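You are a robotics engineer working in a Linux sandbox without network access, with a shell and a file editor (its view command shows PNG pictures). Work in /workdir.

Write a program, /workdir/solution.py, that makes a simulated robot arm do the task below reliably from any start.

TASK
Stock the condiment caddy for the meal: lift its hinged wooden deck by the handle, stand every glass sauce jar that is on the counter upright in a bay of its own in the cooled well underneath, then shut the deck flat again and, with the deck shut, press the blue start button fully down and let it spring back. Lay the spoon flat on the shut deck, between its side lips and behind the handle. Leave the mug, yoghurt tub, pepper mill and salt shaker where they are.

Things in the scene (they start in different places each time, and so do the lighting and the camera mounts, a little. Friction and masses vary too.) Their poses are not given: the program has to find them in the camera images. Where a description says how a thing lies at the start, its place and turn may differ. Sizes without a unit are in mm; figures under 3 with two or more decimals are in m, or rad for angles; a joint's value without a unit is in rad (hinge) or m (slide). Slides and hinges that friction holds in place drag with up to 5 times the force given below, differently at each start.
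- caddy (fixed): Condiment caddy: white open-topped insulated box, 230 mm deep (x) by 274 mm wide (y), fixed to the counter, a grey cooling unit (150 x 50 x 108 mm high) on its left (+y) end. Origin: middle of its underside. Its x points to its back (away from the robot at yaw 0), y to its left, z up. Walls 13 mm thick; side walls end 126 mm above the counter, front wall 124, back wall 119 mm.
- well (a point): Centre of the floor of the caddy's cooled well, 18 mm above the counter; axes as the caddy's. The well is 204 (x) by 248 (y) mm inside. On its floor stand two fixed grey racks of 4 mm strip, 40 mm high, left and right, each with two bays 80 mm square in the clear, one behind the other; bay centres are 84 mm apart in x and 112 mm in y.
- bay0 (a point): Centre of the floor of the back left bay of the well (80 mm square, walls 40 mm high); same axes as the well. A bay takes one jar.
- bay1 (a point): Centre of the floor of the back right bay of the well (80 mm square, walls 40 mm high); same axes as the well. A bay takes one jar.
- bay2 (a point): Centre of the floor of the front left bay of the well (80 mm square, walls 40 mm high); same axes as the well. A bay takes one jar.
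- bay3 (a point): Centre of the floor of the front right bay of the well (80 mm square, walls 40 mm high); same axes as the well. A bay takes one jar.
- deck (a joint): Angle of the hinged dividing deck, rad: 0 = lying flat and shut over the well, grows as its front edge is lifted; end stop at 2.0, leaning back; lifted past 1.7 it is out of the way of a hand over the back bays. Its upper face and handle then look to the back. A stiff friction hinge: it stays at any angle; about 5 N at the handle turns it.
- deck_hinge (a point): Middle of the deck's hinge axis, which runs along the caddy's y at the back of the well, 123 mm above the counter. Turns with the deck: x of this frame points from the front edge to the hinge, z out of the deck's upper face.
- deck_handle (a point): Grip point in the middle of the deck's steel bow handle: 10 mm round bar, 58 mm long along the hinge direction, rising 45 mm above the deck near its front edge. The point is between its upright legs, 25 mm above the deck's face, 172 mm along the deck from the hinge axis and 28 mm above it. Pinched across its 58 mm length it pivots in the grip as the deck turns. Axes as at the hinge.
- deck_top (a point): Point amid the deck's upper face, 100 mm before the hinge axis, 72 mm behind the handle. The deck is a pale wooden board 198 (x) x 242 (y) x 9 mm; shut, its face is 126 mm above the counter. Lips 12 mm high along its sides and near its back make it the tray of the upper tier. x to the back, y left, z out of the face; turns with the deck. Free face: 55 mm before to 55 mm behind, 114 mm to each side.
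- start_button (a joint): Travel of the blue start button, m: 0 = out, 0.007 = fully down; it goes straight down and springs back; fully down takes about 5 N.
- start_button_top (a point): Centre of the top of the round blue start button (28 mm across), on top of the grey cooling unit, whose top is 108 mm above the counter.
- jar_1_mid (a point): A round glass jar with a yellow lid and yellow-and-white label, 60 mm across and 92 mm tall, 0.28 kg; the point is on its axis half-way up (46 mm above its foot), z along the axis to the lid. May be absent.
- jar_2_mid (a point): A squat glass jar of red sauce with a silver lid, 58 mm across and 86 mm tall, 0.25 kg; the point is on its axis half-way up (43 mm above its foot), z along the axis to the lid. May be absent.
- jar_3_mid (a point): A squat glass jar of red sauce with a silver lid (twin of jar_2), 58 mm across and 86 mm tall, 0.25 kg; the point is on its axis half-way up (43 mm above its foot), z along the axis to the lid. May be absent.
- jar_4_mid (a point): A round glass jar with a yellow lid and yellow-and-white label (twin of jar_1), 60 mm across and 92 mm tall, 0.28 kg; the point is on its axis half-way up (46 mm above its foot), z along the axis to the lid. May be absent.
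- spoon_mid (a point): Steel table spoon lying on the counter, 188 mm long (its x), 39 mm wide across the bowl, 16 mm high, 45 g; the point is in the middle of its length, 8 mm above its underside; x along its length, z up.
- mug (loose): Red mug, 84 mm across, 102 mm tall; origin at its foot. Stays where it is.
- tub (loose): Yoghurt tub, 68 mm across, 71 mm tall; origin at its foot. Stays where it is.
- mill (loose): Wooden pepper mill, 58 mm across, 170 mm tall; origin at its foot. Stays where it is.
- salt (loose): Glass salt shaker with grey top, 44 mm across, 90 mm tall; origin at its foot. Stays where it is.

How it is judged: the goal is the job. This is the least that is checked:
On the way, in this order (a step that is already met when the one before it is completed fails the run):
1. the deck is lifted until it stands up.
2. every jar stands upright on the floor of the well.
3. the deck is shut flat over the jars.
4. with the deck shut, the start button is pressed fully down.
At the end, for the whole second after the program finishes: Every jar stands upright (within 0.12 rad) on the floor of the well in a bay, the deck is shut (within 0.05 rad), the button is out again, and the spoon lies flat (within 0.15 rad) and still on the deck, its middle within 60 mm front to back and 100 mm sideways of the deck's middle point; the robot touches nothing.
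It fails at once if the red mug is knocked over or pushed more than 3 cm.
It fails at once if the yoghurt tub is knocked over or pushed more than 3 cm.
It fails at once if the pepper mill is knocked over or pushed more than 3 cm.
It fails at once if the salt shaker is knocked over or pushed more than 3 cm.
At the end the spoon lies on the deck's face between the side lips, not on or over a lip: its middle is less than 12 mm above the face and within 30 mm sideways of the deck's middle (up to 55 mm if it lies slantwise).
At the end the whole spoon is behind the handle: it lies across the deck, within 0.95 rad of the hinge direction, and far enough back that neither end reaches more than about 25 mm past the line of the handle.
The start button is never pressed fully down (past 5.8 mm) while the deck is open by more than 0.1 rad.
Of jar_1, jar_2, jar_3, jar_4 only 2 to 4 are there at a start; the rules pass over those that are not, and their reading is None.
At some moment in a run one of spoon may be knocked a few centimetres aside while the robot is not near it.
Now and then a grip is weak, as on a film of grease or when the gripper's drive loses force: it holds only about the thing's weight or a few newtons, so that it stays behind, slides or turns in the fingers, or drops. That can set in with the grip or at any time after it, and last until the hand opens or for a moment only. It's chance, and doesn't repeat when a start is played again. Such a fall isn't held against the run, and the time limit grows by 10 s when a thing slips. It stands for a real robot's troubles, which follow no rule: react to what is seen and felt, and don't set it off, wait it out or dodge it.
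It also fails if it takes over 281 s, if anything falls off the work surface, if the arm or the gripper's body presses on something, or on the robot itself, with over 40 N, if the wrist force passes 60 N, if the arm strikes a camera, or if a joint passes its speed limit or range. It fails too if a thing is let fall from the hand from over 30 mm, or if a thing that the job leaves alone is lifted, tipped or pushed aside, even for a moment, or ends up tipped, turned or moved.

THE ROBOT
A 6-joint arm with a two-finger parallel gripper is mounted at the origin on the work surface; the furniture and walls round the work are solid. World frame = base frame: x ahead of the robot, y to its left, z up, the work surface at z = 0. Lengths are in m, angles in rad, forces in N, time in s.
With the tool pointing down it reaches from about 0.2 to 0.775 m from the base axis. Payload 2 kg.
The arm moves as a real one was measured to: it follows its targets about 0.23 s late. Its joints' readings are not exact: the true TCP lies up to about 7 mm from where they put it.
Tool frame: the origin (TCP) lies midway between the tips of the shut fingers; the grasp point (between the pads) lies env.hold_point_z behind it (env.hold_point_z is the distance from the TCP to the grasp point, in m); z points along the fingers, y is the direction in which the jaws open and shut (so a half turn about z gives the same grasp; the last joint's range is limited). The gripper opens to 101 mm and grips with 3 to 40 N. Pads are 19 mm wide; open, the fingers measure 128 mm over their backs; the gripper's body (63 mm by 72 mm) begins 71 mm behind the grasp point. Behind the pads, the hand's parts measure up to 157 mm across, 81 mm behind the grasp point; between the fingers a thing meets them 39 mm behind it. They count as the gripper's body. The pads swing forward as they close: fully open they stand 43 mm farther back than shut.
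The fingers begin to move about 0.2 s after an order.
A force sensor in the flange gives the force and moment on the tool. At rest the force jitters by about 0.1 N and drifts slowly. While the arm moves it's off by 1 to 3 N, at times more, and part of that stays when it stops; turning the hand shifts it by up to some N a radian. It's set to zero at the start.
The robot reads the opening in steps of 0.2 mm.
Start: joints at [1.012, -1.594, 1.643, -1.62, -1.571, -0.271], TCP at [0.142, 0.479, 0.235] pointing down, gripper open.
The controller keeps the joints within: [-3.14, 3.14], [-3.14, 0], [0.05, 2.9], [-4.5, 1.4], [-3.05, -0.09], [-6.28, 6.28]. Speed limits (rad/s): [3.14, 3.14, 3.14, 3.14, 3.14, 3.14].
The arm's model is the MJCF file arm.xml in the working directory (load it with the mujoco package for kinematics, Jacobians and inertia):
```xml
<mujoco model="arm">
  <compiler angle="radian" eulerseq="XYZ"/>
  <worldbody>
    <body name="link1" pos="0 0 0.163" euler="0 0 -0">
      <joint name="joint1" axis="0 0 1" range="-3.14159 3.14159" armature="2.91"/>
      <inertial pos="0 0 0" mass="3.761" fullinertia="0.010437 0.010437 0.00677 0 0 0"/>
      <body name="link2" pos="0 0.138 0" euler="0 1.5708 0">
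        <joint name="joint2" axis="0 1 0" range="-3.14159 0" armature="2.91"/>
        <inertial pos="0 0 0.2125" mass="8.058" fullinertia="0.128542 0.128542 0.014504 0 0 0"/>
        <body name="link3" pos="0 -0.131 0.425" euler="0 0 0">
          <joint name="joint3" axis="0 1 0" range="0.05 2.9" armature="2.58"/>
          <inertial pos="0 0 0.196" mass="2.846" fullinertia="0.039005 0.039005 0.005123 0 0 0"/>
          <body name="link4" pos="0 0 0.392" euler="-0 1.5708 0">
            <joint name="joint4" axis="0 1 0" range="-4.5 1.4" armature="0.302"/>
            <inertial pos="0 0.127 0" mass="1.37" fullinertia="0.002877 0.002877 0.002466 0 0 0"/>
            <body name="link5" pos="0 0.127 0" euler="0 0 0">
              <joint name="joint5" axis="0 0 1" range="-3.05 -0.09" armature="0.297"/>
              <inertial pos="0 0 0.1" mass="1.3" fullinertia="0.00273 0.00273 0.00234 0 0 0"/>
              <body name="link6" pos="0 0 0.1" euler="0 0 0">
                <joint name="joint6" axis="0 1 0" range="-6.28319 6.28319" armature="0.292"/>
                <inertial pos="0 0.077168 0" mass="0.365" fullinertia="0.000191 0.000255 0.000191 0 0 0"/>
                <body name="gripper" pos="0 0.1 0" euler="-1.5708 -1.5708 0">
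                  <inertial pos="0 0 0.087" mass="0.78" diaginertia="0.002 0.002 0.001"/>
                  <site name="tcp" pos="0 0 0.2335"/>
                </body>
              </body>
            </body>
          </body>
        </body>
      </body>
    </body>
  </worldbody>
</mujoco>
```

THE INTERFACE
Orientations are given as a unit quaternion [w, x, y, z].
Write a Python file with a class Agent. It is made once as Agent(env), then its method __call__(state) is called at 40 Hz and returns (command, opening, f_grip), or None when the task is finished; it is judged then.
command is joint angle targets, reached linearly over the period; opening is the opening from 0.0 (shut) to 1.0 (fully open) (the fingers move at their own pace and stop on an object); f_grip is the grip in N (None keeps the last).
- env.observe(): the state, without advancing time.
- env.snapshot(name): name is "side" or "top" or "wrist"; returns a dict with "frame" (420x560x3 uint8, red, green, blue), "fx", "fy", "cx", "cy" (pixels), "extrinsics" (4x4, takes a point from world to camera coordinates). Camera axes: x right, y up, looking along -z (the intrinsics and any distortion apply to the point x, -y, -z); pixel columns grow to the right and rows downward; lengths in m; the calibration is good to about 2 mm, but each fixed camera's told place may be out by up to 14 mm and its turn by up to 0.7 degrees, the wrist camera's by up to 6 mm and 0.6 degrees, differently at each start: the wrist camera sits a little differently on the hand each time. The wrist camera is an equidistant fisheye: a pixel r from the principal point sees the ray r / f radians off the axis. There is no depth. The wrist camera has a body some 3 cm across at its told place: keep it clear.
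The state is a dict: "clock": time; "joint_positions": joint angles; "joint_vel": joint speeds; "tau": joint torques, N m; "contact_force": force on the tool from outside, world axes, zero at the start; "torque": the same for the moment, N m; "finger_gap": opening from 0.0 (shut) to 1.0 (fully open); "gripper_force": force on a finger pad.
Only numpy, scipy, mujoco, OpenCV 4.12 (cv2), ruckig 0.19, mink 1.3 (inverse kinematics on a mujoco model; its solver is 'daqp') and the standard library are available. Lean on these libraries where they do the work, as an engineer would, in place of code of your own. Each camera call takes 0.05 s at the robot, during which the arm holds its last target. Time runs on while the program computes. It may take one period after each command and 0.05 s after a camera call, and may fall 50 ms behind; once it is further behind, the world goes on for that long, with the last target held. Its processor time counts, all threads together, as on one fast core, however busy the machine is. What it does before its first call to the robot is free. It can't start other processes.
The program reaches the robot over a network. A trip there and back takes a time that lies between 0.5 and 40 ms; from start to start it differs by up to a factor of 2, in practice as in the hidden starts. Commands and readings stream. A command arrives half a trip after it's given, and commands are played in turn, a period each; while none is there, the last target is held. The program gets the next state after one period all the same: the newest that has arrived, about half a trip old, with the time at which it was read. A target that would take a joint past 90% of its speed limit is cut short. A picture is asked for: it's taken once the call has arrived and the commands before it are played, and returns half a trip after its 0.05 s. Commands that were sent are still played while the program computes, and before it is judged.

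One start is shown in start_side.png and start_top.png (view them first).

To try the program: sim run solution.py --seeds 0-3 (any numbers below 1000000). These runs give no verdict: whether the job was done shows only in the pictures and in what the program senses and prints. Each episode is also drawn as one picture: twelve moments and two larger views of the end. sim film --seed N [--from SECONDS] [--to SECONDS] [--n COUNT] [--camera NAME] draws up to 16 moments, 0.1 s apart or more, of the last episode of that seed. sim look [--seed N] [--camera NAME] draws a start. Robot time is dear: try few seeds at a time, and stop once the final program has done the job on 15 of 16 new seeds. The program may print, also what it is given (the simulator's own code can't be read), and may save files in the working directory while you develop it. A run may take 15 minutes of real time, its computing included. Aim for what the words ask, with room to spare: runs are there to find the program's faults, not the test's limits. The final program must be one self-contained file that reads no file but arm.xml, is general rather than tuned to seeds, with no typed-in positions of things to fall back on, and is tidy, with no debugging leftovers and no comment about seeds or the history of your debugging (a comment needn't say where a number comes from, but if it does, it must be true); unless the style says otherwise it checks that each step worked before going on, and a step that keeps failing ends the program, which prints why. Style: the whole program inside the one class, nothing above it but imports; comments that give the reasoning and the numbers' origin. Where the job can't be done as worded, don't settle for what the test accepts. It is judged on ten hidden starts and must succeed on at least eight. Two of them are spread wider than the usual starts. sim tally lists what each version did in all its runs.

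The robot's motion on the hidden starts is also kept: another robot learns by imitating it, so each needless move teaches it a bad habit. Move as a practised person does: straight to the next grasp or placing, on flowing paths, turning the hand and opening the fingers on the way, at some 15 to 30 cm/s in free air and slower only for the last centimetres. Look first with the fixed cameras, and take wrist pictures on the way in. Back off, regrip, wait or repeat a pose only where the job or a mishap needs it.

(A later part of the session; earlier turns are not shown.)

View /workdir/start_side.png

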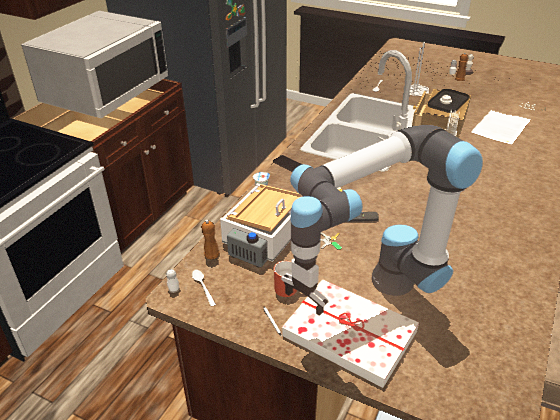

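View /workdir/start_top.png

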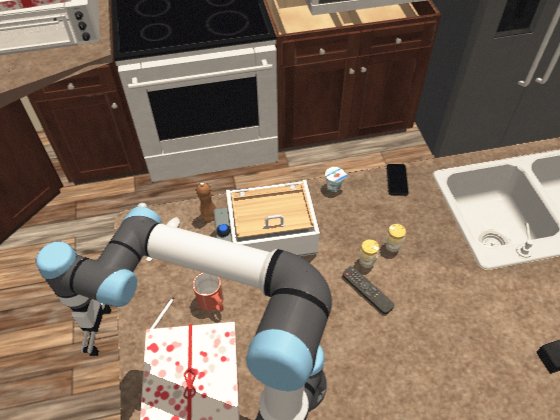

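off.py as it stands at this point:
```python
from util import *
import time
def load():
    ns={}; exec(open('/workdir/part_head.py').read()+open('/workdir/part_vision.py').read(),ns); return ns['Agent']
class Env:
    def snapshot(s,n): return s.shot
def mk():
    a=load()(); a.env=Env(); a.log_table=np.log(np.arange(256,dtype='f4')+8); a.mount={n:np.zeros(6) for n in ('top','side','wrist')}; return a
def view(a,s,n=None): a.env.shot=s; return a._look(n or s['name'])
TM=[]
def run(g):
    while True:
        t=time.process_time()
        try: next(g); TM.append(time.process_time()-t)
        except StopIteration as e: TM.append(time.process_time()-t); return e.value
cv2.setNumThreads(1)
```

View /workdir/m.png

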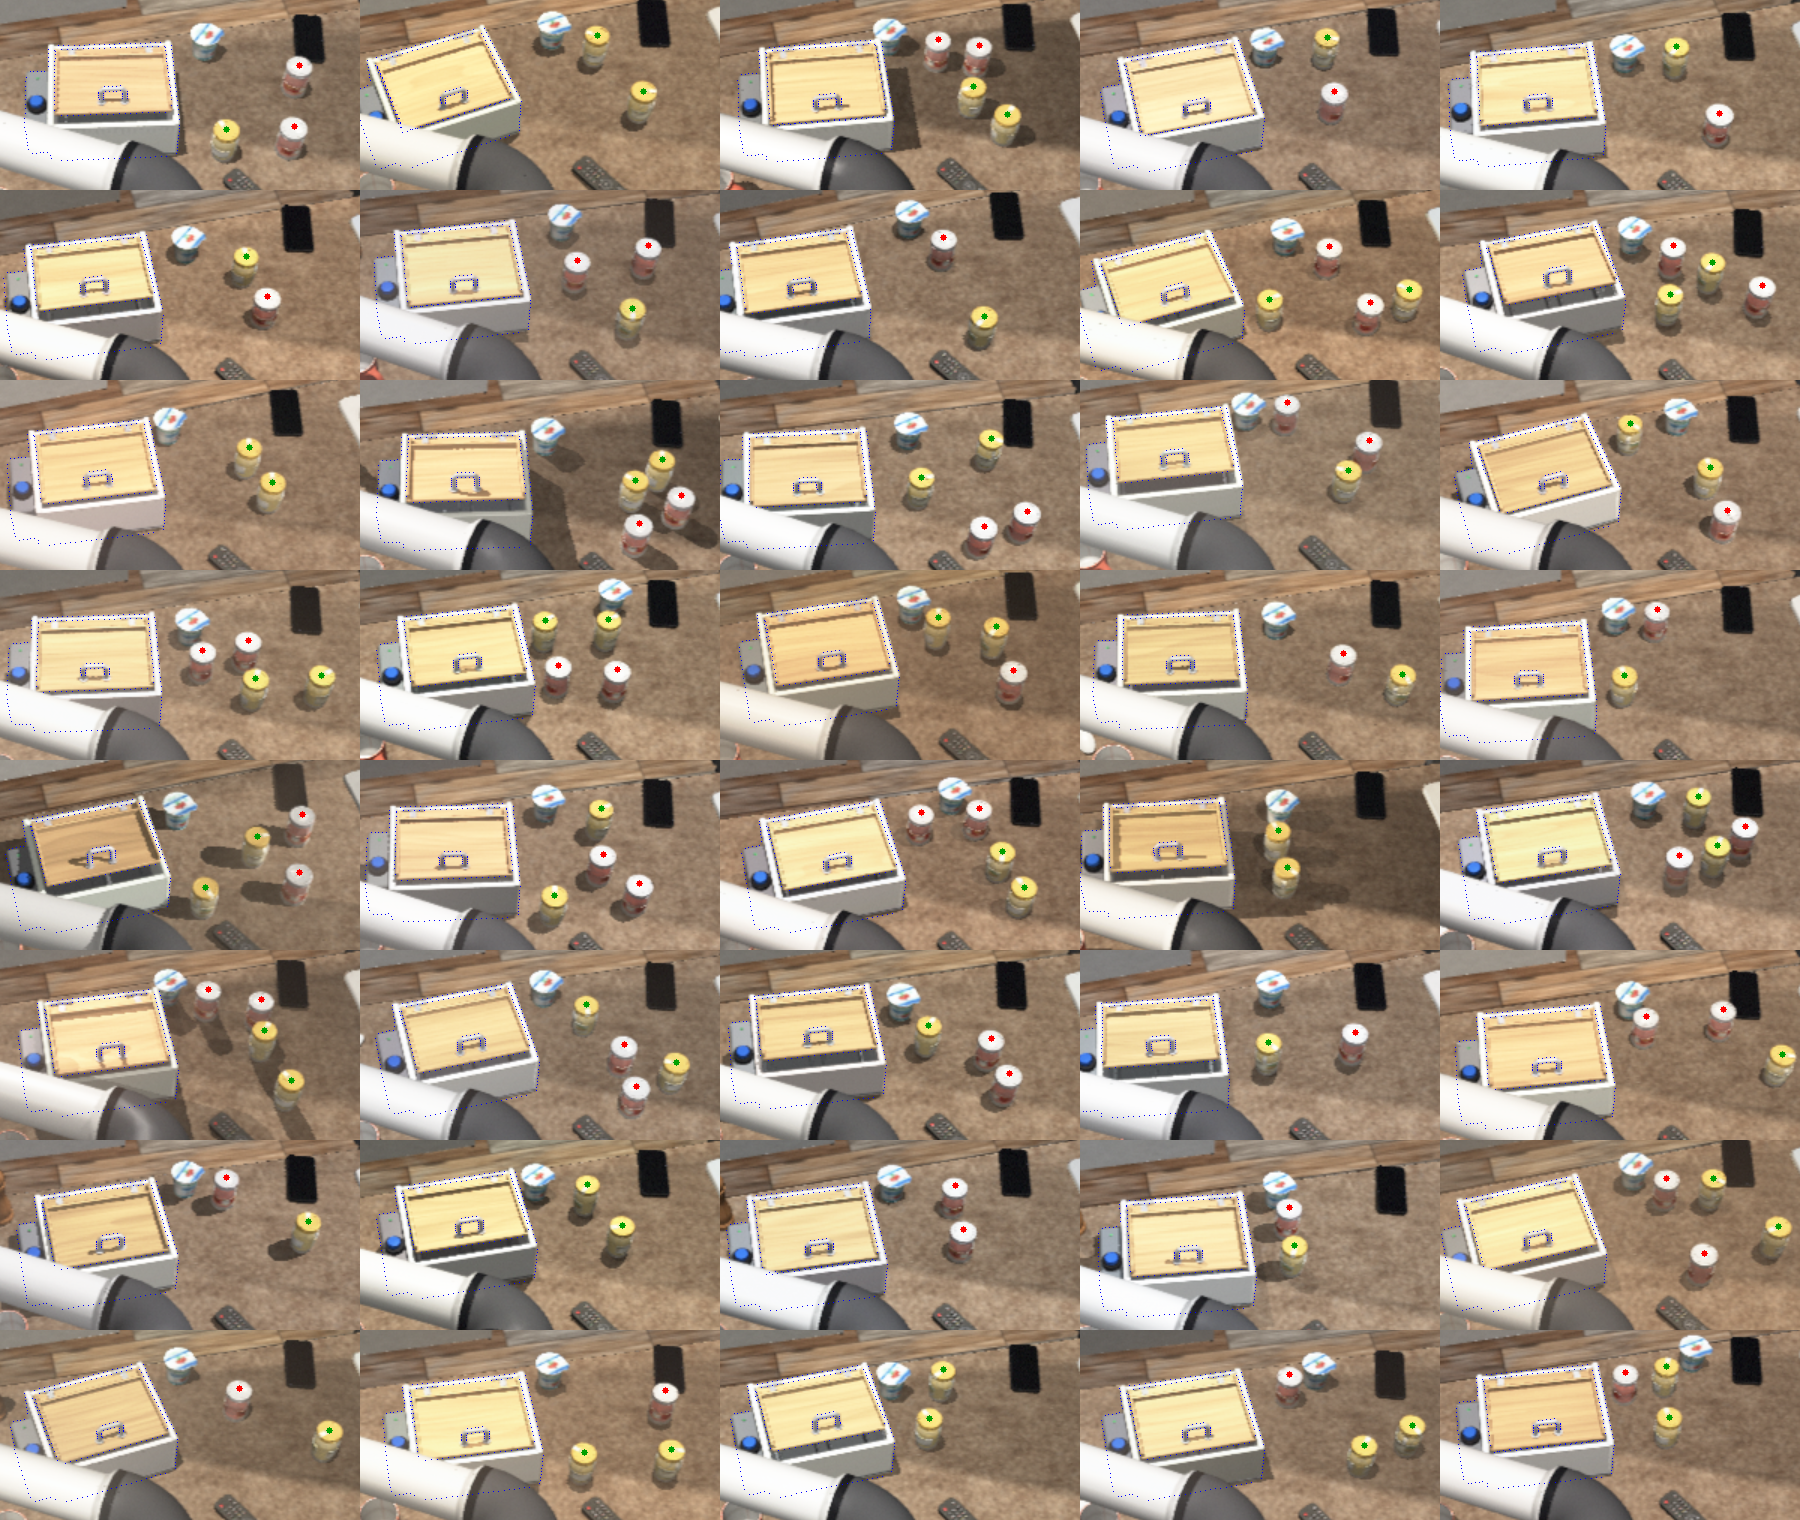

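```bash
cd /workdir; cat > t2.py <<'E'
from off import *
from scipy.optimize import least_squares
a=mk(); S,L=pickle.load(open('data/ex0.pkl','rb')); W=[s for s in S if s['name']=='wrist']
a.mount['wrist']=np.array([1.,-4,-1,-2.6,-4.9,-3.6])*1e-3
V=[view(a,s) for s in W]
for i in (2,3,4,5,6,11,12,13,14,15,16,17):
    print(i,[(j.kind[0],(j.at*1e3).round(1).tolist(),round(float(j.met),2)) for j in run(a._spot_jars(V[i],.003))],run(a._spot_spoon(V[i],.003)))
for k in ('yellow','red'):
  for r in (.025,.026,.027,.028,.029):
    a.JARS[k].lid=r; print(k,r,[run(a._fit_lid(V[i],k,np.r_[j.at,.003+a.JARS[k].height],(3,2,2),.02))[0][2].round(4) for i in (11,12,14) for j in run(a._spot_jars(V[i],.003)) if j.kind==k])
sp=run(a._spot_spoon(V[17],.003)); S0=a.SPOON.copy(); use=[V[i] for i in (3,4,11,15,16,17)]
def pts(z):
    a.SPOON=S0+z[3:42].reshape(13,3); p,t,o=a._spoon_shape(); R=cv2.Rodrigues(np.array([0,0,sp[3]+z[2]]))[0].T
    return sp[:3]+np.r_[z[:2],0]+p@R,t@R,o@R
z=np.zeros(42+12)
for it in range(4):
    ms=[]
    for k,v in enumerate(use):
        p,t,o=pts(z); u,n=a._normals(v,p+np.r_[z[42+2*k:44+2*k],0],t,o); h,w=a._edges(v.warm,u,n,3); ms.append((h,n,w>.06))
    def res(z):
        p=pts(z)[0]; D=z[3:42].reshape(13,3)
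        return np.concatenate([((a._project(v,p+np.r_[z[42+2*k:44+2*k],0])-h)*n).sum(1)[ok]/.5 for k,(v,(h,n,ok)) in enumerate(zip(use,ms))]+[(D/[.0007,.003,.01]).ravel(),np.diff(D[:,2],2)/.003,z[42:]/.0005])
    z=least_squares(res,z,loss='soft_l1').x
pts(z); print((a.SPOON*1e3).round(1),z[42:]*1e3)
cv2.imwrite('m.png',np.hstack([cv2.resize(W[11]['frame'][130:250,500:560,::-1],None,fx=8,fy=8,interpolation=2),cv2.resize(W[15]['frame'][125:245,470:530,::-1],None,fx=8,fy=8,interpolation=2)]))
E
python t2.py
```

```text
2 [] [0.5179 0.3783 0.0034 3.2278]
3 [('y', [375.8, -390.9], 0.88), ('y', [466.9, -345.1], 0.9)] [0.5163 0.3771 0.0031 3.2303]
4 [('y', [375.6, -390.9], 0.62), ('y', [464.6, -345.1], 0.88), ('r', [575.3, -392.2], 0.57)] [0.5151 0.3753 0.003  3.2315]
5 [('y', [373.3, -390.1], 0.75), ('y', [462.6, -344.0], 0.88), ('r', [614.2, -308.6], 0.62), ('r', [573.6, -391.9], 0.6)] [0.5154 0.3727 0.0029 3.205 ]
6 [('y', [373.1, -389.8], 0.8), ('y', [462.4, -344.0], 0.88), ('r', [612.0, -306.2], 0.8), ('r', [573.6, -391.7], 0.6)] [0.5152 0.3733 0.0028 3.2144]
11 [('y', [373.1, -389.8], 0.8), ('y', [462.4, -343.9], 0.88), ('r', [612.1, -306.3], 0.82), ('r', [573.6, -391.7], 0.6)] [0.5152 0.3733 0.0029 3.2144]
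12 [('y', [373.3, -390.2], 0.95), ('y', [461.5, -342.9], 0.93)] None
13 [('y', [373.5, -388.7], 0.95), ('y', [461.1, -341.7], 0.93), ('r', [609.1, -307.3], 0.75)] None
14 [('y', [373.3, -388.6], 0.95), ('y', [461.1, -341.5], 0.97), ('r', [609.1, -307.2], 0.9)] None
15 [('r', [612.0, -306.9], 0.8)] [0.5152 0.378  0.0031 3.2374]
16 [] [0.5161 0.3792 0.0033 3.2287]
17 [] [0.5158 0.3787 0.0036 3.2306]
yellow 0.025 []
yellow 0.026 [np.float64(0.1162), np.float64(0.1157), np.float64(0.1088)]
yellow 0.027 [np.float64(0.1053), np.float64(0.105), np.float64(0.1006), np.float64(0.0988), np.float64(0.0999), np.float64(0.0998)]
yellow 0.028 [np.float64(0.0944), np.float64(0.0942), np.float64(0.0907), np.float64(0.0887), np.float64(0.0906), np.float64(0.0906)]
yellow 0.029 [np.float64(0.0841), np.float64(0.0835), np.float64(0.0788)]
red 0.025 []
red 0.026 []
red 0.027 []
red 0.028 [np.float64(0.1068), np.float64(0.1055), np.float64(0.1008)]
red 0.029 [np.float64(0.0969), np.float64(0.095), np.float64(0.0965), np.float64(0.0924), np.float64(0.0936)]
[[-96.8   9.5  -3. ]
 [-75.    8.9  -1.1]
 [-50.    7.4   3. ]
 [-25.    5.4   7.3]
 [ -0.    3.6  10. ]
 [ 22.    3.3   9.1]
 [ 33.6   6.8   6. ]
 [ 41.8  16.2   4.1]
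 [ 52.   19.4   3.9]
 [ 63.   20.2   3.5]
 [ 75.   18.4   3.9]
 [ 86.1  13.8   4.7]
 [ 93.5   6.2   5. ]] [ 1.2263 -0.365  -0.4659 -1.1974 -0.3728 -1.7934 -0.2149  0.9321  0.1529  1.2895  0.2562  0.4418]
```

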